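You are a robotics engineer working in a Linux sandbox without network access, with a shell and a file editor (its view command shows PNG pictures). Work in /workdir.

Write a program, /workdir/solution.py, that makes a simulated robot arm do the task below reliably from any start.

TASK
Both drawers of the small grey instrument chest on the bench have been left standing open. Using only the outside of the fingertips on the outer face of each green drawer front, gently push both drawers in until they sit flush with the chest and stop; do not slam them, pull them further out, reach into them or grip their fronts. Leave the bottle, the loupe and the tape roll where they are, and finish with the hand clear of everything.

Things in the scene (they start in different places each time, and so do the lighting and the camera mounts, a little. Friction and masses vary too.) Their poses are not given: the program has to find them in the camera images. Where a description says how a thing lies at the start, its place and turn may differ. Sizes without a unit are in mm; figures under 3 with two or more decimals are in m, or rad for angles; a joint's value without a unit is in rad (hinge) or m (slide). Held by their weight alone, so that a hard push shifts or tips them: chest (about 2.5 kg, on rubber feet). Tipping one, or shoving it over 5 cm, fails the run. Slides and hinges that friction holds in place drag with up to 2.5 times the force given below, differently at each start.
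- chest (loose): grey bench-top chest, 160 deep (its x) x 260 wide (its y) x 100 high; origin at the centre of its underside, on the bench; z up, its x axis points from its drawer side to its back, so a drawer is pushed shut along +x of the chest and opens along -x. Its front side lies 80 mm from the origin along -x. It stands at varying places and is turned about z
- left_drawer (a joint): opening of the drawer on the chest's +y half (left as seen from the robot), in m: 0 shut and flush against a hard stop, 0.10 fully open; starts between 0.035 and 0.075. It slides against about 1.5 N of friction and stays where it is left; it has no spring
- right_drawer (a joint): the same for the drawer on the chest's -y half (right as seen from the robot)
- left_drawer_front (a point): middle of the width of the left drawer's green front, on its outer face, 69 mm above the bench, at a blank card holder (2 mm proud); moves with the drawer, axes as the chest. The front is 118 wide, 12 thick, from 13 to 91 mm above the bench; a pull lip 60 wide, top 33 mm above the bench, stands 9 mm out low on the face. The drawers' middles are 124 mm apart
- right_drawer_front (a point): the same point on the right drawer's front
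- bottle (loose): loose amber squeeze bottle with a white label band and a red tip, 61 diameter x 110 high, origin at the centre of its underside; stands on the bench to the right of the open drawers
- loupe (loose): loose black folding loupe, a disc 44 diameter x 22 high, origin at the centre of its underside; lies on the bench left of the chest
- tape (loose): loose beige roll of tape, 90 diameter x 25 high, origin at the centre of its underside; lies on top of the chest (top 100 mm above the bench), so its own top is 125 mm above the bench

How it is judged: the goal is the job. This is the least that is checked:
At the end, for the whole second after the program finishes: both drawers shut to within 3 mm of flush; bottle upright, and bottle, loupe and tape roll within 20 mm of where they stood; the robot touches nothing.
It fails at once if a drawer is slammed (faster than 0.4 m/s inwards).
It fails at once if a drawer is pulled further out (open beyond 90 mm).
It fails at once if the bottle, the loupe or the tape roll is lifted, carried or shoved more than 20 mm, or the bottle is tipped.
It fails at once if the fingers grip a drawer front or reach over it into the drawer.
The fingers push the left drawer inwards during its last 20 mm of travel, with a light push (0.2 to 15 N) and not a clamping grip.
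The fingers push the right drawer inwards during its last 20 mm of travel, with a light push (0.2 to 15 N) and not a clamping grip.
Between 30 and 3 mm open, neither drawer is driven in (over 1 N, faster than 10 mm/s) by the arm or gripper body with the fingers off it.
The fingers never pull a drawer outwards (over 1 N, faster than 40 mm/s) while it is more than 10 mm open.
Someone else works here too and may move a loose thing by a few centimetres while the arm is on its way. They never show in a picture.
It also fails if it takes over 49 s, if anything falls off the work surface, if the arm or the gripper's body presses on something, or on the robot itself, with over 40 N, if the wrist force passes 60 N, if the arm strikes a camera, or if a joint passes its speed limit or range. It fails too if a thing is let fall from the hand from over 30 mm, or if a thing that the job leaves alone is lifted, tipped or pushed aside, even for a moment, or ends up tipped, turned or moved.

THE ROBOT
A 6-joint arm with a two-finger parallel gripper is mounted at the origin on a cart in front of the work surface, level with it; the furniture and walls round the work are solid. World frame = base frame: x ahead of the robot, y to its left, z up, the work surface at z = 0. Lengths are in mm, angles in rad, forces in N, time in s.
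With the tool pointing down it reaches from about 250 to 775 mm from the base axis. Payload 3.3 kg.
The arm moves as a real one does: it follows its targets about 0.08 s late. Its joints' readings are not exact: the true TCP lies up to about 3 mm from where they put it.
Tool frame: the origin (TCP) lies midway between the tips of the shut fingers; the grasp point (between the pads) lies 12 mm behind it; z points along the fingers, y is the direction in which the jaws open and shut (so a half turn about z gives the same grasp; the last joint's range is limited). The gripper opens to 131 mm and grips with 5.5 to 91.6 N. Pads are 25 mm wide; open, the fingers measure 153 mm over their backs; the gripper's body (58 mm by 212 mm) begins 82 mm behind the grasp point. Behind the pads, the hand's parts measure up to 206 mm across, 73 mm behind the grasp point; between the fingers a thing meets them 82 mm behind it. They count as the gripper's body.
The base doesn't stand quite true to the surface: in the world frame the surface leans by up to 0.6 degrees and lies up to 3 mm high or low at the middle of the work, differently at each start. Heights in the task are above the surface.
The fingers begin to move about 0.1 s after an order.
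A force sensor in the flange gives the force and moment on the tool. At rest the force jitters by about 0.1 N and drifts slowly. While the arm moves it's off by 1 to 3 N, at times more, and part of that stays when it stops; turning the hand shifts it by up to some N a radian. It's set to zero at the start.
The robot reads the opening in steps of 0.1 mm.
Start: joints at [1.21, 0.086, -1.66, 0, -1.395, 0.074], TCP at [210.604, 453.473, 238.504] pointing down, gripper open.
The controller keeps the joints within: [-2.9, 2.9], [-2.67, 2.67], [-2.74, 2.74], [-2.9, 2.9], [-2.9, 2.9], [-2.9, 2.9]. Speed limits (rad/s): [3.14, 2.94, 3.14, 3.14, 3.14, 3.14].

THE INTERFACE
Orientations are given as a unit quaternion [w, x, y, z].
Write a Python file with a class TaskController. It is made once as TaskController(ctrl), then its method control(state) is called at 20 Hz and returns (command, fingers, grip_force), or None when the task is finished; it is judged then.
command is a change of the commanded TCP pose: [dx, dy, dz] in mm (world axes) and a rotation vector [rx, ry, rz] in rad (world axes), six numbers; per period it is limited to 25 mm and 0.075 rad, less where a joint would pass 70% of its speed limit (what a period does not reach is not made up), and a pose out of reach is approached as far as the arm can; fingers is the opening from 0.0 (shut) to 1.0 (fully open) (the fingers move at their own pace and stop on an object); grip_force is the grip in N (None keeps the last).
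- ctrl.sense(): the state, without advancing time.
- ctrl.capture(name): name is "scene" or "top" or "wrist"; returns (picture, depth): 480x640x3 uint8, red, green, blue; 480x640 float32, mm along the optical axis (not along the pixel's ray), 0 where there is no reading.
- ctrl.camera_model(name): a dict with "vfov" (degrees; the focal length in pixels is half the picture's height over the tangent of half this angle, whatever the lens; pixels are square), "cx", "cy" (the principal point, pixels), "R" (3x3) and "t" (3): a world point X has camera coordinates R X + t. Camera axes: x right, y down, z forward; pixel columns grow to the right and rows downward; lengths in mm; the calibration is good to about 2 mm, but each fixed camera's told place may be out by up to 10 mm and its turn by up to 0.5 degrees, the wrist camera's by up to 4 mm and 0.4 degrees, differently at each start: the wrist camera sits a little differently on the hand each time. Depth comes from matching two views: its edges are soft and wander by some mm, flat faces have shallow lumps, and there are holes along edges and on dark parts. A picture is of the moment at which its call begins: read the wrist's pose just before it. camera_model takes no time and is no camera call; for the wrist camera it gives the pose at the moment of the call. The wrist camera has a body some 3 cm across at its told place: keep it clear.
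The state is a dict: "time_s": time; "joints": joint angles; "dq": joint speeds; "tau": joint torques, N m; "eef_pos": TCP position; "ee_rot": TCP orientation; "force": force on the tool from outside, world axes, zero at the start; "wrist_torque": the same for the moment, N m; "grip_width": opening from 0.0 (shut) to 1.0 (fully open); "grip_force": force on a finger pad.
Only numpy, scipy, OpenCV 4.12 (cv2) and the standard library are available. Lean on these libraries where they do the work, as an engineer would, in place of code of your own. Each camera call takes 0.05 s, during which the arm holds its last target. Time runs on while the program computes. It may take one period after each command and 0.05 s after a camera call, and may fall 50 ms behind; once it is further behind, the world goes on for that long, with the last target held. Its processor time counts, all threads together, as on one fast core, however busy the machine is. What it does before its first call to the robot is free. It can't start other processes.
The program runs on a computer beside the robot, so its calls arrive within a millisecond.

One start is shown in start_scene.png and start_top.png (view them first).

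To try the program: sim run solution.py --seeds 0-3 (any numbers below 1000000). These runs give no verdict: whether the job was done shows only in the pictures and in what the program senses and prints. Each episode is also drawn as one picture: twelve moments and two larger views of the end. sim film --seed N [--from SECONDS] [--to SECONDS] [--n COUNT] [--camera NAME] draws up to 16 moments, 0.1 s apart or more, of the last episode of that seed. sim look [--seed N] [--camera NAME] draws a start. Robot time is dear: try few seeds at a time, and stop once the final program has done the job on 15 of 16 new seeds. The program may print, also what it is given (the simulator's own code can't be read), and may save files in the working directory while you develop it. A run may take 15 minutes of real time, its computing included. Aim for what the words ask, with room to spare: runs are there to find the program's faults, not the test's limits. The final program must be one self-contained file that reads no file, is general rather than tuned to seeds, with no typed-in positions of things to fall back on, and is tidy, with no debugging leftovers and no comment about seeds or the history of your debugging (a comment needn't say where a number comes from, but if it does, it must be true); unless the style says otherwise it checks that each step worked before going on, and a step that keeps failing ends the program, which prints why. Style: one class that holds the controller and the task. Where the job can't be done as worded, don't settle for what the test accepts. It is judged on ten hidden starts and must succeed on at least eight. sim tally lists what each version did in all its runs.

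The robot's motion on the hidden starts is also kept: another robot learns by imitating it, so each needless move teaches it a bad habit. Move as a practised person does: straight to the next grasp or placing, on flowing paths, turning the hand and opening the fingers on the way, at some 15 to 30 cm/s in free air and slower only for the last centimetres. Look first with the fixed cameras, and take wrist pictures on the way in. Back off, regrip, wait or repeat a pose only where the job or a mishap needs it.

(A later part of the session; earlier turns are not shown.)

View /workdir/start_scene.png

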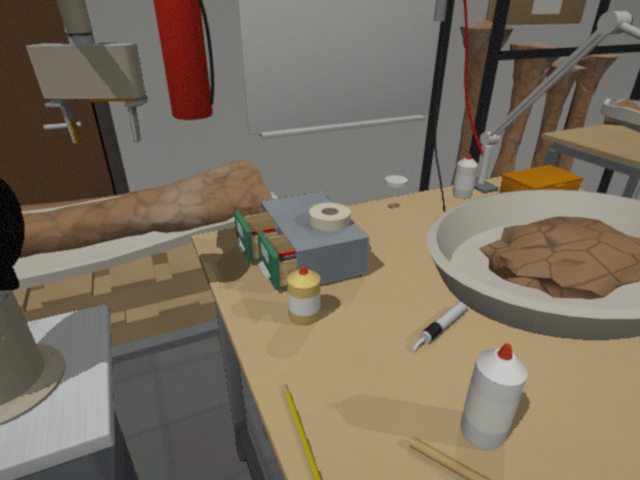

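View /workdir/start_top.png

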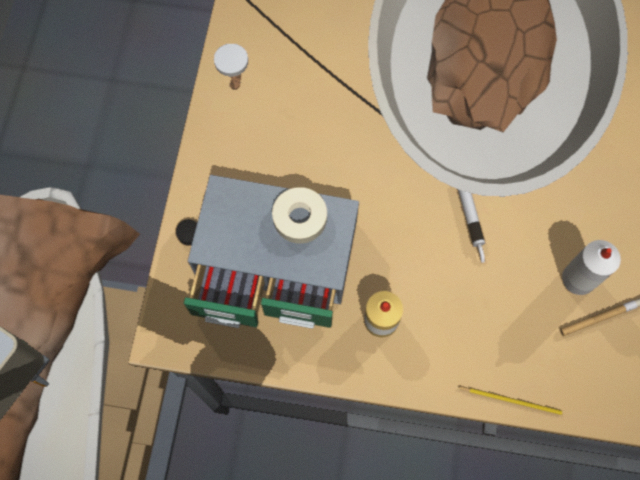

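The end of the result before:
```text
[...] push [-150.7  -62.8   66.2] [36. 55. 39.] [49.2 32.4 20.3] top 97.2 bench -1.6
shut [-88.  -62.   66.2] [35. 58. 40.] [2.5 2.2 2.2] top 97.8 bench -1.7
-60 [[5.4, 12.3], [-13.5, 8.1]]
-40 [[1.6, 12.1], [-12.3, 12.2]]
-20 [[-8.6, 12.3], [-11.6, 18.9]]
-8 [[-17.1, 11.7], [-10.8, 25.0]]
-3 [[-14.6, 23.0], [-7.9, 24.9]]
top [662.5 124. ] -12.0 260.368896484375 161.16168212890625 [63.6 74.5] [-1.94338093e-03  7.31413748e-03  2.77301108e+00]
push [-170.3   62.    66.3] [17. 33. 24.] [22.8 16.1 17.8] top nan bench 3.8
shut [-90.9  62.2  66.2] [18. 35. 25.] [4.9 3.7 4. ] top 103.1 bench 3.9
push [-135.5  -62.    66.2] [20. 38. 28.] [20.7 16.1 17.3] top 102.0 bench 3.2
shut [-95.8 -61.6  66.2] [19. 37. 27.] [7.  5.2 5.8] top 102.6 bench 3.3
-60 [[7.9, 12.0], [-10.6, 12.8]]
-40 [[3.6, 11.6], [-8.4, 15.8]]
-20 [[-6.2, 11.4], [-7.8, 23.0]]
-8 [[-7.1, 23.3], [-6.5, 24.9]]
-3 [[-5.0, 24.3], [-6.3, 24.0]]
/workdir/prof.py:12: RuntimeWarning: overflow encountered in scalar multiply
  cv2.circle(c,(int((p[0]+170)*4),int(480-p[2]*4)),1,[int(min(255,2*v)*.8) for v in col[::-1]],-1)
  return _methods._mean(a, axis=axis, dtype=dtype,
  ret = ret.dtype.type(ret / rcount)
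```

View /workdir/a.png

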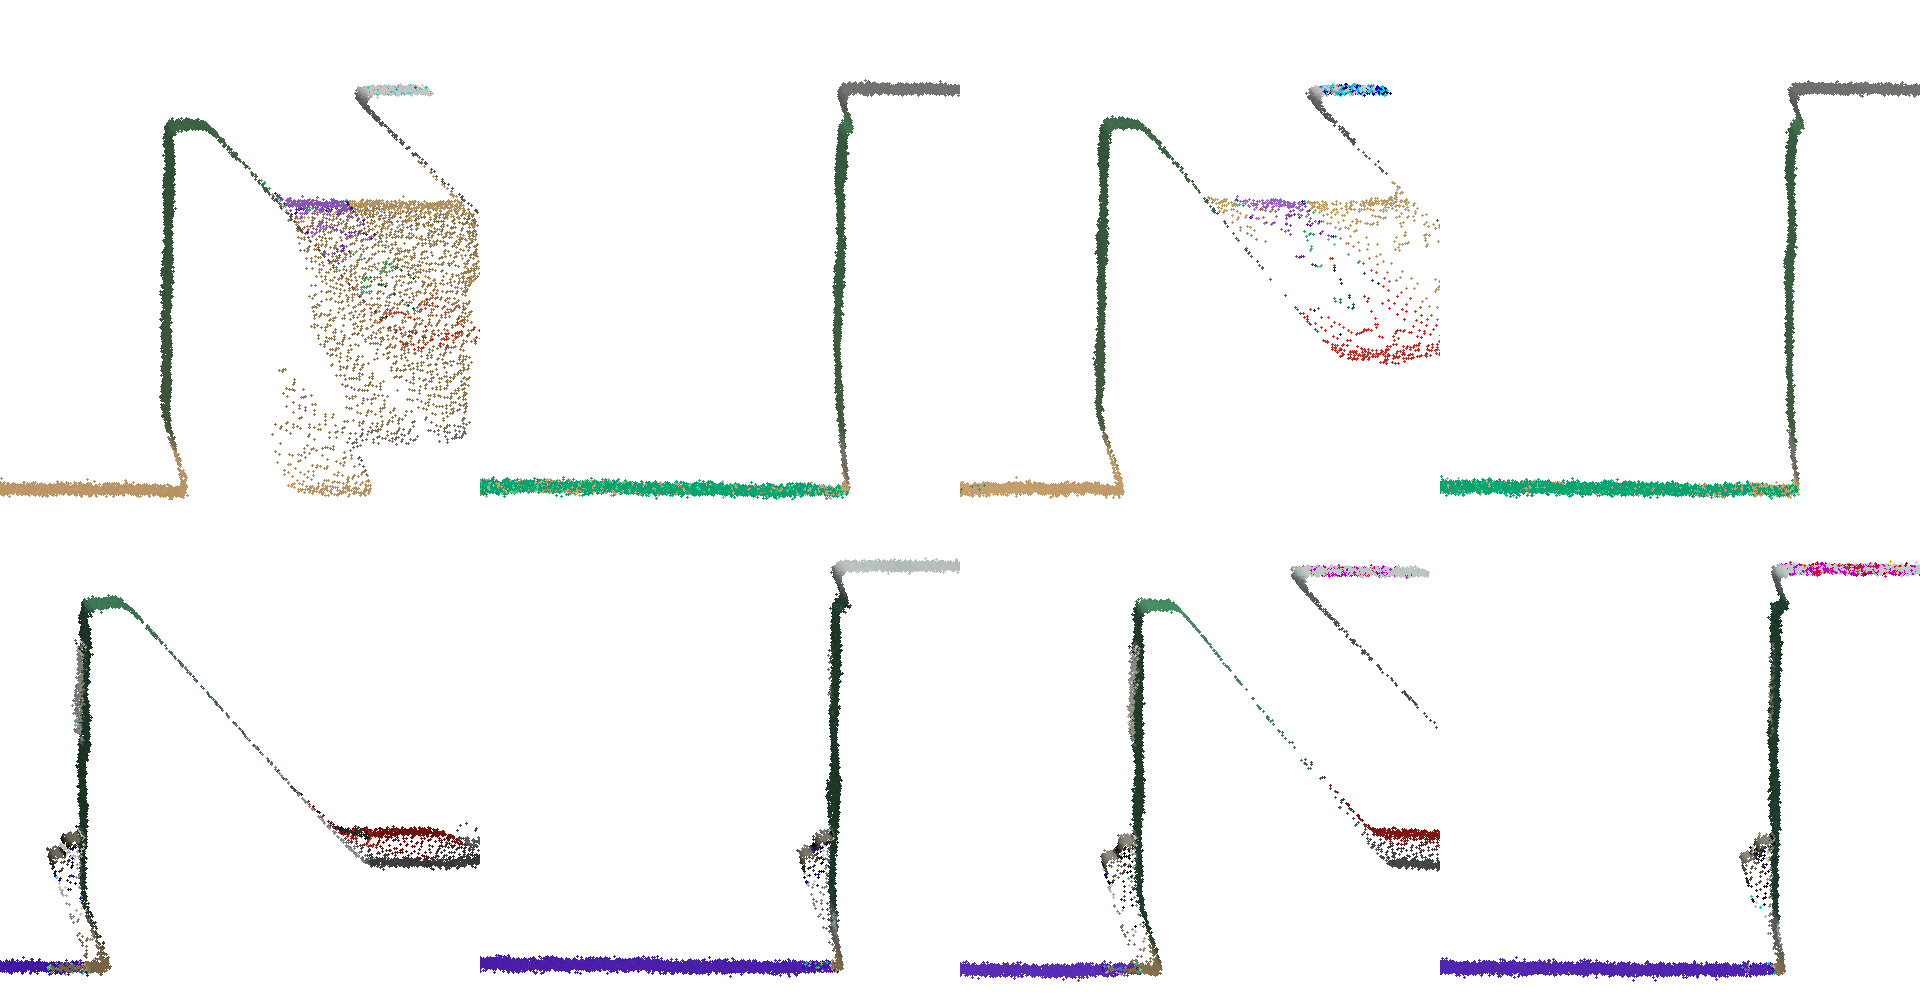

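```bash
cd /workdir; cat > solution.py <<'E'
"""Push both drawers of the instrument chest shut with the back of a fingertip.

The top camera finds the chest, and wrist pictures taken on the move keep that
estimate true. Each drawer is pushed until the force sensor feels its hard stop,
and a wrist picture then confirms that it is flush.

Paths are laid out in the chest frame: origin on the bench under the middle of the
chest's front side, x into the chest, y to the left, z up. A drawer's face lies at
x = -opening. Units are mm, rad, N and s.
"""
import cv2
import numpy as np
from scipy.interpolate import BPoly
from scipy.spatial.transform import Rotation

PERIOD = 0.05
MAX_STEP, MAX_TURN = 24.0, 0.07     # per period, just inside the controller's limits

CHEST_DEPTH, CHEST_WIDTH, CHEST_HEIGHT = 160.0, 260.0, 100.0
FRONT_WIDTH, FRONT_THICKNESS, FRONT_TOP = 118.0, 12.0, 91.0
LANES = {"left": 62.0, "right": -62.0}      # y of each drawer's middle
PUSH_HEIGHT = 68.0

# The jaw axis lies along the push and the hand leans back from the chest, so only
# the back of one fingertip touches, and the hand's narrow side faces the bottle.
PUSH_ATTITUDE = (Rotation.from_euler("y", -20, degrees=True)
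                 * Rotation.from_matrix([[0, 1, 0], [1, 0, 0], [0, 0, -1]]))
GRIP_FORCE = 25.0
MAX_TIP_LEAD = 15.0     # the touching edge is at most this far ahead of the TCP

FREE_SPEED, PUSH_SPEED, CREEP_SPEED = 260.0, 75.0, 6.0
ACCELERATION, PUSH_BRAKING = 600.0, 160.0
CREEP_DISTANCE = 1.5
STEERING_RATE = 8.0     # 1/s, how fast the path swings over to a new chest estimate

LOOK_EVERY = 4          # commands per wrist picture
HAND_ROW = 370          # the hand hides the wrist picture below this row
FLUSH = 1.5             # largest pictured opening that counts as shut
STOP_RISES = (2.5, 5.0, 5.0)    # force over the running drag that ends each try
JAM_FORCE, BUMP_FORCE = 9.0, 12.0


class TaskController:
    def __init__(self, ctrl):
        cv2.setNumThreads(1)
        self.ctrl = ctrl
        self.pixels = np.mgrid[0:480:2, 0:640:2].astype(np.float32)
        self.chest = None               # best estimate: x, y, z, yaw in the world
        self.frame = None               # the same, smoothed; paths are followed in it
        self.frame_rate = np.zeros(4)
        self.opening = {}
        self.sighted = set()            # drawers that the wrist camera has seen
        self.tip_lead = MAX_TIP_LEAD
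        self.point = None               # commanded TCP in self.frame
        self.speed = 0.0
        self.ticks = 0
        self.state = ctrl.sense()
        self.target = np.array(self.state["eef_pos"], float)
        self.attitude = self._rotation(self.state)
        self.steps = self._task()

    def control(self, state):
        self.state = state
        try:
            return next(self.steps), 0.0, GRIP_FORCE
        except StopIteration:
            return None

    # The task

    def _task(self):
        try:
            self._find_chest()
        except RuntimeError as reason:
            print(f"Stopped: {reason}")
            return
        try:
            for drawer in LANES:
                yield from self._approach(drawer)
                yield from self._shut(drawer)
            yield from self._withdraw()
            print("Both drawers are shut and the hand is clear.")
        except RuntimeError as reason:
            print(f"Stopped: {reason}")
            yield from self._back_away()

    def _approach(self, drawer):
        """Sweep into line with the drawer, arriving at pushing speed."""
        start = self.point
        entry = np.array([-self.opening[drawer] - MAX_TIP_LEAD, LANES[drawer], PUSH_HEIGHT])
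        if self.sighted:    # back out far enough to round the corner of the open drawer
            entry[0] -= 10
            rear = entry[0] - 35
            bends = [[rear, start[1], start[2]], [rear, entry[1], entry[2]]]
        else:               # stay high, where the wrist camera sees the drawer early
            entry[0] -= 25
            above = entry + [-55, 10, 90]
            bends = [(start + above) / 2, above, entry + [-45, 0, 0]]
        yield from self._follow([start, *bends, entry], PUSH_SPEED, drawer)
        if drawer not in self.sighted and not any(self._sight(drawer) for _ in range(3)):
            raise RuntimeError(f"the wrist camera cannot find the {drawer} drawer")

    def _shut(self, drawer):
        for rise in STOP_RISES:
            yield from self._push(drawer, rise)
            self.speed = 0.0
            yield self._command(self.point - [2.0, 0, 0], PERIOD)   # take the load off
            if not any(self._sight(drawer, need_edge=True) for _ in range(3)):
                raise RuntimeError(f"cannot see whether the {drawer} drawer is shut")
            if self.opening[drawer] < FLUSH:
                return
        raise RuntimeError(f"the {drawer} drawer sticks {self.opening[drawer]:.0f} mm open")

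    def _push(self, drawer, rise):
        """Push straight in, braking to a creep just short of flush, until it resists."""
        forces = [self._resistance()]
        while True:
            to_go = -self.tip_lead - self._to_chest(self.target, self.chest)[0]
            if to_go < -MAX_TIP_LEAD:
                return
            dt = self._pace(drawer if to_go > 12 else None)
            room = max(to_go - self.speed * dt - CREEP_DISTANCE, 0.0)
            self.speed = min(self.speed + ACCELERATION * dt, PUSH_SPEED,
                             np.sqrt(CREEP_SPEED ** 2 + 2 * PUSH_BRAKING * room))
            yield self._command(self.point + [self.speed * dt, 0, 0], dt)
            force = self._resistance()
            at_stop = to_go < 6 and force > np.median(forces[-12:]) + rise
            if at_stop or force > forces[0] + JAM_FORCE:
                return
            forces.append(force)

    def _withdraw(self):
        yield from self._follow(self.point + np.array([[0, 0, 0], [-35, 0, 0], [-60, 0, 30]]), 0.0)
        if self._to_chest(self.state["eef_pos"], self.chest)[0] > -2 * MAX_TIP_LEAD:
            raise RuntimeError("the hand did not come away from the chest")

    def _back_away(self):
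        """After a failure, draw the hand straight back from the chest."""
        for step in 2.0 * np.hanning(22)[1:-1]:
            yield self._command(self.point - [step, 0, 0], PERIOD)

    # Motion

    def _follow(self, control_points, end_speed, drawer=None):
        """Run along a Bezier curve, turning the hand and watching the drawer on the way."""
        curve = BPoly(np.array(control_points, float)[:, None], [0, 1])
        u = np.linspace(0, 1, 200)
        path, tangent = curve(u), curve(u, 1)
        arc = np.r_[0, np.cumsum(np.linalg.norm(np.diff(path, axis=0), axis=1))]
        curvature = (np.linalg.norm(np.cross(tangent, curve(u, 2)), axis=1)
                     / np.linalg.norm(tangent, axis=1) ** 3)
        squared = ACCELERATION / np.maximum(curvature, ACCELERATION / FREE_SPEED ** 2)
        squared[-1] = end_speed ** 2
        braking = 2 * ACCELERATION * arc
        limit = np.sqrt(np.minimum.accumulate((squared + braking)[::-1])[::-1] - braking)
        twist = (self._push_attitude().inv() * self.attitude).as_rotvec()
        done = 0.0
        while True:
            if np.linalg.norm(self.state["force"]) > BUMP_FORCE and done > 10:
                raise RuntimeError("the hand ran into something on its way")
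            ahead = np.interp(done + self.speed * PERIOD, arc, limit)
            speed = max(min(self.speed + ACCELERATION * PERIOD, ahead), 20.0)
            if done + speed * PERIOD > arc[-1]:
                return
            dt = self._pace(drawer)
            self.speed = speed
            done += speed * dt
            point = np.array([np.interp(done, arc, axis) for axis in path.T])
            turned = min(done / (0.75 * arc[-1]), 1.0)
            yield self._command(point, dt, twist * (1 - turned))

    def _pace(self, drawer):
        """Take a wrist picture if one is due; return the time the next step must cover.

        The target stands still for a period during a picture, so the steps before
        and after it are each half as long again, which keeps the arm moving evenly.
        """
        phase = self.ticks % LOOK_EVERY
        if phase == 0 and (drawer is None or not self._in_view(drawer)):
            return PERIOD
        self.ticks += 1
        if phase == 1 and drawer is not None:
            self._sight(drawer)
        return 1.5 * PERIOD if phase < 2 else PERIOD

    def _command(self, point, dt, twist=(0.0, 0.0, 0.0)):
        """The pose change that takes the TCP to a point of the chest frame."""
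        error = self.frame - self.chest     # decays critically damped
        drift = (self.frame_rate + STEERING_RATE * error) * dt
        decay = np.exp(-STEERING_RATE * dt)
        self.frame = self.chest + (error + drift) * decay
        self.frame_rate = (self.frame_rate - STEERING_RATE * drift) * decay
        self.point = point
        step = self._to_world(point, self.frame) - self.target
        attitude = self._push_attitude() * Rotation.from_rotvec(twist)
        turn = (attitude * self.attitude.inv()).as_rotvec()
        step *= MAX_STEP / max(np.linalg.norm(step), MAX_STEP)
        turn *= MAX_TURN / max(np.linalg.norm(turn), MAX_TURN)
        self.target = self.target + step
        self.attitude = Rotation.from_rotvec(turn) * self.attitude
        return np.r_[step, turn]

    def _push_attitude(self):
        return Rotation.from_euler("z", self.frame[3]) * PUSH_ATTITUDE

    def _resistance(self):
        return -float(self.state["force"] @ self._axes(self.frame[3])[:, 0])

    # Perception

    def _find_chest(self):
        if not any(self._survey() for _ in range(3)):
            raise RuntimeError("the top camera cannot find the chest and its drawers")
        self.frame = self.chest.copy()
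        self.point = self._to_chest(self.target, self.frame)

    def _survey(self):
        """Find the chest's top and the green fronts in the top camera's picture."""
        points, valid, green = self._view("top")
        sample = points[::3, ::3][valid[::3, ::3]]
        terms = np.c_[sample[:, :2], np.ones(len(sample))]
        bench = np.zeros(3)
        for band in (30, 10, 5):
            near = np.abs(sample[:, 2] - terms @ bench) < band
            bench = np.linalg.lstsq(terms[near], sample[near, 2], rcond=None)[0]
        height = points[..., 2] - bench[0] * points[..., 0] - bench[1] * points[..., 1] - bench[2]
        rims = points[green & (np.abs(height - FRONT_TOP) < 10)]
        raised = (valid & (height > CHEST_HEIGHT - 10) & (height < CHEST_HEIGHT + 35)).astype(np.uint8)
        raised = cv2.morphologyEx(raised, cv2.MORPH_CLOSE, np.ones((2, 2), np.uint8), anchor=(0, 0))
        raised = cv2.morphologyEx(raised, cv2.MORPH_OPEN, np.ones((7, 7), np.uint8))
        labels = cv2.connectedComponents(raised)[1]
        labels[~valid | (np.abs(height - CHEST_HEIGHT) > 10)] = 0
        for label in np.flatnonzero(np.bincount(labels.ravel())[1:] > 1000) + 1:
            centre, size, angle = cv2.minAreaRect(points[labels == label][:, :2].copy())
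            if np.abs(np.sort(size) - [CHEST_DEPTH, CHEST_WIDTH]).max() > 25:
                continue
            across = np.radians(angle if size[0] < size[1] else angle + 90)
            for yaw in (across, across - np.pi):
                origin = centre - CHEST_DEPTH / 2 * self._axes(yaw)[:2, 0]
                chest = np.r_[origin, bench @ [*origin, 1], yaw]
                x, y, _ = self._to_chest(rims, chest).T
                fronts = {drawer: x[(np.abs(y - lane) < 45) & (x > -110) & (x < 15)]
                          for drawer, lane in LANES.items()}
                if min(map(len, fronts.values())) >= 15:
                    self.chest = chest
                    self.opening = {drawer: FRONT_THICKNESS / 2 - float(np.median(front))
                                    for drawer, front in fronts.items()}
                    return True
        return False

    def _in_view(self, drawer):
        """Whether the wrist camera should see a useful part of the drawer's face."""
        model = self.ctrl.camera_model("wrist")
        spot = self._to_world([-self.opening[drawer], LANES[drawer] + 20, 50], self.chest)
        x, y, z = model["R"] @ spot + model["t"]
        scale = self._focal_length(model) / z
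        return 0 < model["cx"] + scale * x < 640 and 0 < model["cy"] + scale * y < HAND_ROW

    def _sight(self, drawer, need_edge=False):
        """Correct the chest's pose and the drawer's opening from one wrist picture."""
        state = self.ctrl.sense()
        points, valid, green = self._view("wrist")
        valid &= ~self._hand_mask(points, state)
        green = green[valid]
        points = points[valid]
        lane = LANES[drawer]
        chest = self.chest.copy()

        x, y, z = self._to_chest(points, chest).T
        bench = z[(np.abs(z) < 15) & (np.abs(x + 50) < 150) & (np.abs(y - lane) < 150)]
        if len(bench) < 300:
            return False
        chest[2] += np.median(bench)
        face = self._fit_face(self._to_chest(points[green], chest), lane, -self.opening[drawer])
        if face is None:
            return False
        middle, turn = face
        middle = self._to_world(middle, chest)
        chest[3] += turn
        chest[:3] = middle - self._axes(chest[3]) @ [0, lane, 0]    # x = 0 on the face for now

        gap = -self._to_chest(state["eef_pos"], chest)[0]
        opening = self._top_edge(self._to_chest(points[~green], chest), lane)
        if opening is None:
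            if need_edge or gap < self.tip_lead + 3:    # the drawer may have slid by itself
                return False
            opening = self.opening[drawer]
        chest[:3] = self._to_world([opening, 0, 0], chest)
        self.chest, self.opening[drawer] = chest, opening
        self.tip_lead = min(self.tip_lead, gap)
        self.sighted.add(drawer)
        return True

    @staticmethod
    def _fit_face(green, lane, expected_x):
        """The middle of a drawer's face on the bench, and its turn, from green points."""
        x, y, z = green.T
        upright = (z > 38) & (z < FRONT_TOP - 8) & (np.abs(x - expected_x) < 90)
        in_lane = upright & (np.abs(y - lane) < 50)
        if in_lane.sum() < 150:
            return None
        line = np.c_[x, y][in_lane].astype(np.float32)
        line = line[::max(len(line) // 400, 1)]
        dx, dy, x0, y0 = cv2.fitLine(line, cv2.DIST_WELSCH, 1.5, 0.01, 0.001).ravel()
        if abs(dy) < 0.9:
            return None
        slope = dx / dy
        on_face = upright & (np.abs(x - x0 - slope * (y - y0)) < 2.5)
        right_end, left_end = np.percentile(y[on_face], [1, 99.5])
        if left_end - right_end < 35 or np.mean(on_face[in_lane]) < 0.5:
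            return None
        # The camera sees the face's left end, unless the other face is level with it.
        middle = left_end - FRONT_WIDTH / 2 * abs(dy)
        if middle > lane + 60 or left_end - right_end > FRONT_WIDTH + 15:
            middle = lane
        return [x0 + slope * (middle - y0), middle, 0.0], -np.arctan(slope)

    @staticmethod
    def _top_edge(points, lane):
        """The x of the front edge of the chest's top, or None if it is out of sight."""
        x, y, z = points.T
        top = (np.abs(z - CHEST_HEIGHT) < 4) & (np.abs(y - lane) < 55) & (x > -10) & (x < 130)
        x, strip = x[top], y[top] // 8
        edges = [np.partition(x[strip == s], 2)[2] for s in np.unique(strip) if np.sum(strip == s) > 30]
        return float(np.median(edges)) if len(edges) >= 4 else None

    def _hand_mask(self, points, state):
        axes = self._rotation(state).as_matrix()
        x, y, z = cv2.split(cv2.transform(points, np.c_[axes.T, -axes.T @ state["eef_pos"]]))
        hand = (z < -70) | ((z < 3) & (np.abs(x) < 18) & (np.abs(y) < 14))
        return cv2.dilate(hand.astype(np.uint8), np.ones((7, 7), np.uint8)) > 0

    def _view(self, camera):
        """At half resolution: world points, where they are valid, and where green."""
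        model = self.ctrl.camera_model(camera)
        picture, depth = self.ctrl.capture(camera)
        depth = np.ascontiguousarray(depth[::2, ::2])
        valid = depth > 0
        depth = np.where(valid, depth, np.float32(1e4))
        scale = depth / np.float32(self._focal_length(model))
        rows, columns = self.pixels
        points = cv2.merge([(columns - np.float32(model["cx"])) * scale,
                            (rows - np.float32(model["cy"])) * scale, depth])
        points = cv2.transform(points, np.c_[model["R"].T, -model["R"].T @ model["t"]])
        red, green, blue = cv2.split(cv2.blur(picture, (3, 3))[::2, ::2].astype(np.float32))
        return points, valid, valid & (green > 1.3 * red + 2) & (green > 1.1 * blue + 2)

    # Geometry

    @staticmethod
    def _focal_length(model):
        return 240 / np.tan(np.radians(model["vfov"]) / 2)

    @staticmethod
    def _rotation(state):
        return Rotation.from_quat(np.roll(state["ee_rot"], -1))

    @staticmethod
    def _axes(yaw):
        cos, sin = np.cos(yaw), np.sin(yaw)
        return np.array([[cos, -sin, 0], [sin, cos, 0], [0, 0, 1]])

    def _to_world(self, point, frame):
        return frame[:3] + self._axes(frame[3]) @ point

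    def _to_chest(self, points, frame):
        return np.einsum("...i,ij->...j", points - frame[:3], self._axes(frame[3]))
E
cat > off.py <<'E'
import pickle,glob,numpy as np,time,sys,solution as S
np.set_printoptions(precision=1,suppress=True)
class Fake:
    def sense(s):return s.st
    def camera_model(s,n):return s.m
    def capture(s,n):return s.im,s.d
c=Fake()
for f in sorted(glob.glob('data/p_*')):
    d=pickle.load(open(f,'rb'));c.st=d['state'];c.m,c.im,c.d=d['top'];T=S.TaskController(c);t=time.process_time();T._find_chest();print(T.chest*[1,1,1,57.3],T.opening,time.process_time()-t)
for f in sorted(glob.glob('data/e_*')):
    log,pics=pickle.load(open(f,'rb'));_,_,c.st,c.m,c.im,c.d=pics[0];T=S.TaskController(c);T._find_chest();print(T.chest*[1,1,1,57.3],T.opening)
    dr='left';last=''
    for n,tag,c.st,c.m,c.im,c.d in pics[1:-2]:
        if last=='back' and tag=='pre':dr='right'
        last=tag;v=T._in_view(dr);t=time.process_time();ok=T._sight(dr)
        print(tag,dr,v,ok,T.chest*[1,1,1,57.3],'open %.1f lead %.1f'%(T.opening[dr],T.tip_lead),T._to_chest(c.st['eef_pos'],T.chest),'%.3f'%(time.process_time()-t))
E
python3 off.py
```

```text
[508.8 154.9  -0.3   0.8] {'left': 42.08403065720147, 'right': 55.08854655023988} 0.04537096399999996
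[524.4 162.2   9.  -11.4] {'left': 58.53165178247546, 'right': 67.30180408025973} 0.008809938000000184
[588.9 144.3   2.5 -13.8] {'left': 70.88062332585373, 'right': 78.84675548307047} 0.007536042999999992
[543.4 113.2  -4.    9.7] {'left': 53.961715311320134, 'right': 54.70903821138326} 0.006404510999999946
[542.7 114.   -3.8  10. ] {'left': 53.18793228711696, 'right': 55.32972816234255}
in left False False [542.7 114.   -3.8  10. ] open 53.2 lead 15.0 [-255.7  365.4  234.4] 0.013
in left False False [542.7 114.   -3.8  10. ] open 53.2 lead 15.0 [-210.1  269.5  207.2] 0.008
in left True True [540.6  89.8  -3.6   7.6] open 48.9 lead 15.0 [-158.7  174.8  175.3] 0.039
in left True True [544.   91.4  -3.1   9.7] open 48.3 lead 15.0 [-122.3  108.9  155.2] 0.016
pre left True True [543.8  92.5  -2.8   9.5] open 48.3 lead 15.0 [-113.2   95.9  126.6] 0.018
pre left True True [543.8  92.   -2.2   9.6] open 48.3 lead 15.0 [-100.1   78.8   71.4] 0.015
push left True True [543.8  92.8  -1.9   9.9] open 47.6 lead 15.0 [-69.3  77.9  68.2] 0.015
shut left True True [545.6  93.8  -1.8   9.9] open 1.7 lead 5.0 [-6.7 78.7 68. ] 0.014
back left True True [544.7  93.4  -1.8  10.3] open -0.0 lead 5.0 [-15.3  77.5  67.5] 0.015
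back left True True [543.4  92.5  -1.9   9.3] open 0.5 lead 5.0 [-62.5  77.3  68.4] 0.014
pre right False False [543.4  92.5  -1.9   9.3] open 55.3 lead 5.0 [-98.1  38.1  68. ] 0.009
pre right True True [547.6  93.9  -1.8   9.2] open 55.3 lead 5.0 [-100.8  -42.2   68.3] 0.015
push right True True [544.1  94.6  -1.6  10.1] open 52.3 lead 5.0 [-68.2 -48.4  67.8] 0.014
shut right True True [544.5  94.6  -1.7   9.4] open 0.5 lead 4.9 [ -5.3 -46.6  67.8] 0.013
back right True True [544.   94.5  -1.7  10.1] open 0.2 lead 4.9 [-14.8 -46.2  67.5] 0.013
back right True True [544.2  94.6  -1.6   9.1] open 0.2 lead 4.9 [-60.6 -46.4  68.2] 0.011
[584.6 142.5   2.6 -12. ] {'left': 65.12891001715406, 'right': 76.03672071222738}
in left False False [584.6 142.5   2.6 -12. ] open 65.1 lead 15.0 [-404.4  215.2  228.8] 0.005
in left False False [584.6 142.5   2.6 -12. ] open 65.1 lead 15.0 [-311.2  171.5  200.9] 0.005
in left True True [573.9 137.    1.7 -14.6] open 65.1 lead 15.0 [-200.3  120.2  171.3] 0.009
in left True True [577.6 137.6   2.6 -14.5] open 68.4 lead 15.0 [-135.6   90.6  150.1] 0.009
pre left True True [577.8 137.4   2.8 -14.4] open 68.1 lead 15.0 [-127.    80.4  120.1] 0.009
pre left True True [577.9 136.8   3.3 -14.6] open 68.1 lead 15.0 [-117.8   62.4   65.6] 0.008
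push left True True [577.5 137.4   3.6 -15.1] open 68.1 lead 15.0 [-87.8  61.9  62.7] 0.008
push left True True [576.9 138.2   3.9 -15.2] open 44.3 lead 8.1 [-52.4  62.8  62.3] 0.009
shut left True True [577.2 139.1   4.  -15.1] open 0.1 lead 7.9 [-8.  64.8 62.2] 0.009
back left True True [577.7 138.4   4.  -14.6] open 0.1 lead 7.9 [-18.9  63.   61.4] 0.009
back left True True [577.3 137.7   3.6 -14.8] open -0.3 lead 7.9 [-74.3  62.7  62.9] 0.009
pre right False False [577.3 137.7   3.6 -14.8] open 76.0 lead 7.9 [-114.9   20.2   62.6] 0.005
pre right True True [582.9 135.7   2.6 -14.9] open 76.0 lead 7.9 [-116.3  -58.5   64.3] 0.009
push right True True [578.6 137.8   2.9 -14.9] open 71.4 lead 7.9 [-82.4 -62.2  63.4] 0.009
push right True True [578.7 138.6   3.2 -14.5] open 39.3 lead 7.9 [-47.9 -61.   63. ] 0.009
shut right True True [579.1 138.5   3.3 -15. ] open 0.4 lead 7.7 [ -8.1 -58.9  62.9] 0.009
back right True True [593.  195.7   3.2 -14.1] open 0.2 lead 7.7 [ -19.6 -119.7   62.1] 0.009
back right True True [593.2 195.7   2.9 -14.4] open -0.2 lead 7.7 [ -70.8 -119.8   63.8] 0.008
```

```bash
cd /workdir; cat > dbg.py <<'E'
import pickle,glob,numpy as np,cv2,solution as S
np.set_printoptions(precision=1,suppress=True)
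class Fake:
    def sense(s):return s.st
    def camera_model(s,n):return s.m
    def capture(s,n):return s.im,s.d
c=Fake();f=sorted(glob.glob('data/e_*'))[0]
log,pics=pickle.load(open(f,'rb'));_,_,c.st,c.m,c.im,c.d=pics[0];T=S.TaskController(c);T._find_chest()
for n,tag,c.st,c.m,c.im,c.d in pics[1:]:
    if tag=='shut':break
    T._sight('left')
P,v,g=T._view('wrist');v&=~T._hand_mask(P,c.st);L=T._to_chest(P,T.chest)
im=c.im[::2,::2,::-1].copy();im[~v]=(255,0,0);im[g&v]=(0,255,0);top=v&~g&(abs(L[...,2]-100)<4);im[top]=(0,0,255)
pl=np.full((720,720,3),255,'uint8')
for m,col in((top,(0,0,255)),(v&g&(L[...,2]>38)&(L[...,2]<83),(0,160,0))):
    for p in L[m]:cv2.circle(pl,(int(360+p[0]*20),int(700-(p[1]-20)*6)),1,col,-1)
cv2.imwrite('a.png',np.hstack([cv2.resize(im,None,fx=3,fy=3,interpolation=0),pl]))
E
python3 dbg.py
```

View /workdir/a.png

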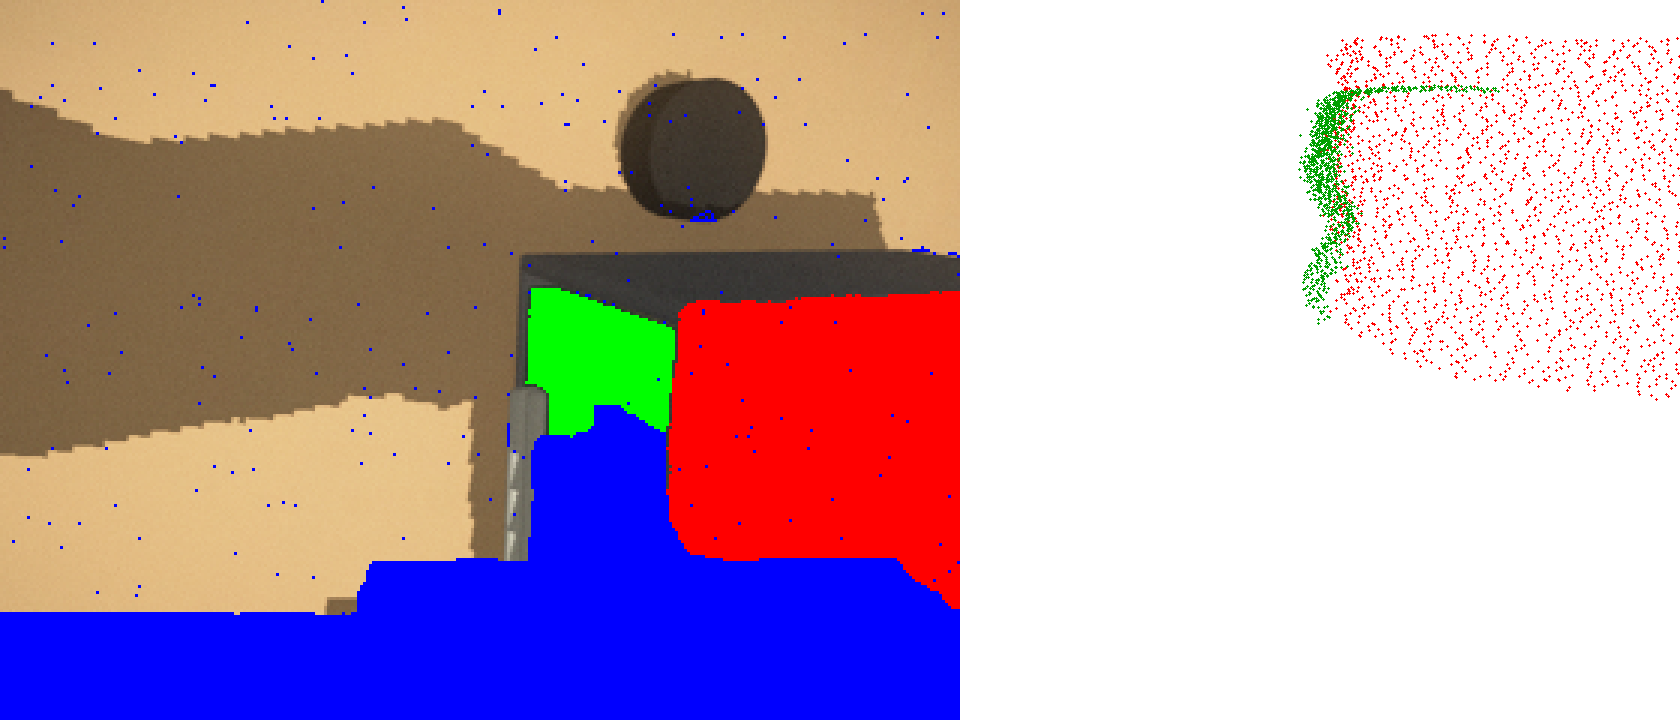

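```bash
cd /workdir; python3 - <<'E'
s=open('solution.py').read()
a=s.index("    def _sight(self"); b=s.index("    def _hand_mask")
s=s[:a]+'''    def _sight(self, drawer, at_stop=False):
        """Correct the chest's pose and the drawer's opening from one wrist picture."""
        state = self.ctrl.sense()
        points, valid, green = self._view("wrist")
        valid &= ~self._hand_mask(points, state)
        points, green = points[valid], green[valid]
        lane = LANES[drawer]
        chest = self.chest.copy()

        x, y, z = self._to_chest(points, chest).T
        bench = z[(np.abs(z) < 15) & (np.abs(x + 50) < 150) & (np.abs(y - lane) < 150)]
        if len(bench) < 300:
            return False
        chest[2] += np.median(bench)

        fronts = points[green]
        face = fronts[self._face_mask(self._to_chest(fronts, chest), lane, at_stop)]
        if len(face) < 150:
            return False
        x, y, _ = self._to_chest(face, chest).T
        right_end, left_end = np.percentile(y, [1, 99.5])
        if left_end - right_end < 30:
            return False
        if left_end - right_end > 65:       # a narrower piece gives a poor angle
            turn = -np.arctan(np.polyfit(y, x, 1)[0])
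            pivot = np.array([x.mean(), y.mean(), 0.0])
            chest[:3] = self._to_world(pivot - self._axes(turn) @ pivot, chest)
            chest[3] += turn
            x, y, _ = self._to_chest(face, chest).T
        # The camera looks from the left, so the face's left end fixes the lane,
        # except at the stop, where the two faces may run together.
        face_x = float(np.median(x))
        shift = 0.0 if at_stop else np.percentile(y, 99.5) - FRONT_WIDTH / 2 - lane
        gap = face_x - self._to_chest(state["eef_pos"], chest)[0]

        edge_x = self._top_edge(self._to_chest(points[~green], chest), face_x, y.mean())
        if edge_x is None:
            if at_stop or gap < self.tip_lead + 3:      # the finger may have moved the face
                return False
            edge_x = face_x + self.opening[drawer]
        chest[:3] = self._to_world([edge_x, shift, 0], chest)
        self.chest = chest
        self.opening[drawer] = edge_x - face_x
        self.tip_lead = min(self.tip_lead, gap)
        self.sighted.add(drawer)
        return True

    @staticmethod
    def _face_mask(green, lane, lane_only):
        """Which green points lie on the upright plane that fills most of a drawer's lane."""
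        x, y, z = green.T
        upright = (z > 38) & (z < FRONT_TOP - 8) & (np.abs(x) < 180)
        in_lane = upright & (np.abs(y - lane) < 53)
        none = np.zeros(len(green), bool)
        if in_lane.sum() < 150:
            return none
        line = green[in_lane][::in_lane.sum() // 400 + 1, :2].astype(np.float32)
        dx, dy, x0, y0 = cv2.fitLine(line, cv2.DIST_WELSCH, 1.5, 0.01, 0.001).ravel()
        on_face = upright & (np.abs((x - x0) * dy - (y - y0) * dx) < 2.5)
        if abs(dy) < 0.9 or on_face[in_lane].mean() < 0.5:
            return none
        return on_face & in_lane if lane_only else on_face

    @staticmethod
    def _top_edge(points, face_x, face_y):
        """The x of the chest top's front edge behind a piece of face, or None if unseen."""
        x, y, z = points.T
        top = (np.abs(z - CHEST_HEIGHT) < 4) & (np.abs(y - face_y) < 24) & (np.abs(x - face_x - 55) < 65)
        x, strips = x[top], (y[top] - face_y) // 8
        edges = [np.sort(x[strips == strip])[2] for strip in np.unique(strips)
                 if np.sum(strips == strip) > 30]
        return float(np.median(edges)) if len(edges) >= 3 else None

'''+s[b:]
s=s.replace("need_edge=True","at_stop=True").replace("FLUSH = 1.5 ","FLUSH = 2.0 ")
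open('solution.py','w').write(s)
E
sed -i "s/ok=T._sight(dr)/ok=T._sight(dr,tag in('shut','back'))/" off.py; python3 off.py | tail -36
```

```text
[542.7 114.   -3.8  10. ] {'left': 53.18793228711696, 'right': 55.32972816234255}
in left False False [542.7 114.   -3.8  10. ] open 53.2 lead 15.0 [-255.7  365.4  234.4] 0.020
in left False False [542.7 114.   -3.8  10. ] open 53.2 lead 15.0 [-210.1  269.5  207.2] 0.010
in left True True [544.2  92.5  -3.6  10. ] open 48.8 lead 15.0 [-155.1  179.4  175.3] 0.076
in left True True [544.6  91.8  -3.1  10. ] open 48.3 lead 15.0 [-122.2  109.4  155.2] 0.020
pre left True True [543.   91.9  -2.8   9. ] open 48.2 lead 15.0 [-113.1   95.3  126.6] 0.016
pre left True True [543.5  91.8  -2.2   9.4] open 48.2 lead 15.0 [-100.1   78.7   71.4] 0.013
push left True True [542.9  92.3  -1.9   9.4] open 47.6 lead 15.0 [-69.1  77.7  68.2] 0.016
shut left True False [542.9  92.3  -1.9   9.4] open 47.6 lead 15.0 [-4.5 79.7 68.1] 0.012
back left True True [543.2  92.3  -1.8   9.4] open -0.2 lead 15.0 [-14.8  78.1  67.5] 0.016
back left True True [543.2  92.3  -1.9   9.3] open 0.3 lead 15.0 [-62.3  77.5  68.4] 0.016
pre right False False [543.2  92.3  -1.9   9.3] open 55.3 lead 15.0 [-97.8  38.2  68. ] 0.010
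pre right True True [547.7  93.8  -1.8   9.1] open 55.3 lead 15.0 [-100.8  -42.3   68.3] 0.017
push right True True [544.5  93.8  -1.6   9.1] open 52.1 lead 15.0 [-67.6 -48.7  67.8] 0.016
shut right True True [544.5  93.8  -1.7   9.1] open 0.2 lead 4.7 [ -4.9 -45.8  67.8] 0.016
back right True True [544.4  93.8  -1.7   9.1] open 0.0 lead 4.7 [-14.3 -45.7  67.5] 0.014
back right True True [544.2  93.8  -1.6   9.1] open 0.1 lead 4.7 [-60.4 -45.7  68.2] 0.016
[584.6 142.5   2.6 -12. ] {'left': 65.12891001715406, 'right': 76.03672071222738}
in left False False [584.6 142.5   2.6 -12. ] open 65.1 lead 15.0 [-404.4  215.2  228.8] 0.008
in left False False [584.6 142.5   2.6 -12. ] open 65.1 lead 15.0 [-311.2  171.5  200.9] 0.008
in left True True [573.5 136.8   1.7 -14.9] open 65.1 lead 15.0 [-200.6  119.4  171.3] 0.015
in left True True [577.1 137.4   2.6 -14.9] open 68.5 lead 15.0 [-135.7   90.1  150.1] 0.014
pre left True True [577.1 137.3   2.8 -14.7] open 67.9 lead 15.0 [-126.8   80.1  120.1] 0.015
pre left True True [577.4 136.7   3.3 -14.8] open 67.9 lead 15.0 [-117.6   62.2   65.6] 0.015
push left True True [577.8 137.7   3.6 -14.8] open 67.9 lead 15.0 [-87.7  62.   62.7] 0.013
push left True True [577.3 138.4   3.9 -14.8] open 44.0 lead 8.3 [-52.3  62.8  62.3] 0.015
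shut left True True [577.3 138.4   4.  -14.8] open -0.2 lead 8.0 [-7.9 65.5 62.2] 0.015
back left True True [577.2 138.5   4.  -14.8] open -0.1 lead 8.0 [-18.6  63.1  61.4] 0.014
back left True True [577.4 138.4   3.7 -14.9] open -0.3 lead 8.0 [-74.3  61.9  62.9] 0.015
pre right False False [577.4 138.4   3.7 -14.9] open 76.0 lead 8.0 [-114.9   19.4   62.6] 0.009
pre right True True [582.8 135.8   2.6 -14.9] open 76.0 lead 8.0 [-116.3  -58.4   64.3] 0.014
push right True False [582.8 135.8   2.6 -14.9] open 76.0 lead 8.0 [-87.1 -61.4  63.7] 0.014
push right True True [578.7 138.3   3.2 -14.9] open 39.2 lead 8.0 [-47.6 -61.   63. ] 0.016
shut right True True [578.5 138.4   3.3 -14.9] open -0.1 lead 7.8 [ -7.8 -58.6  62.9] 0.014
back right True True [578.8 138.3   3.2 -14.9] open 0.1 lead 7.8 [-19.  -60.8  62.1] 0.015
back right True True [578.9 138.3   2.9 -14.8] open 0.0 lead 7.8 [-70.8 -61.1  63.8] 0.015
```

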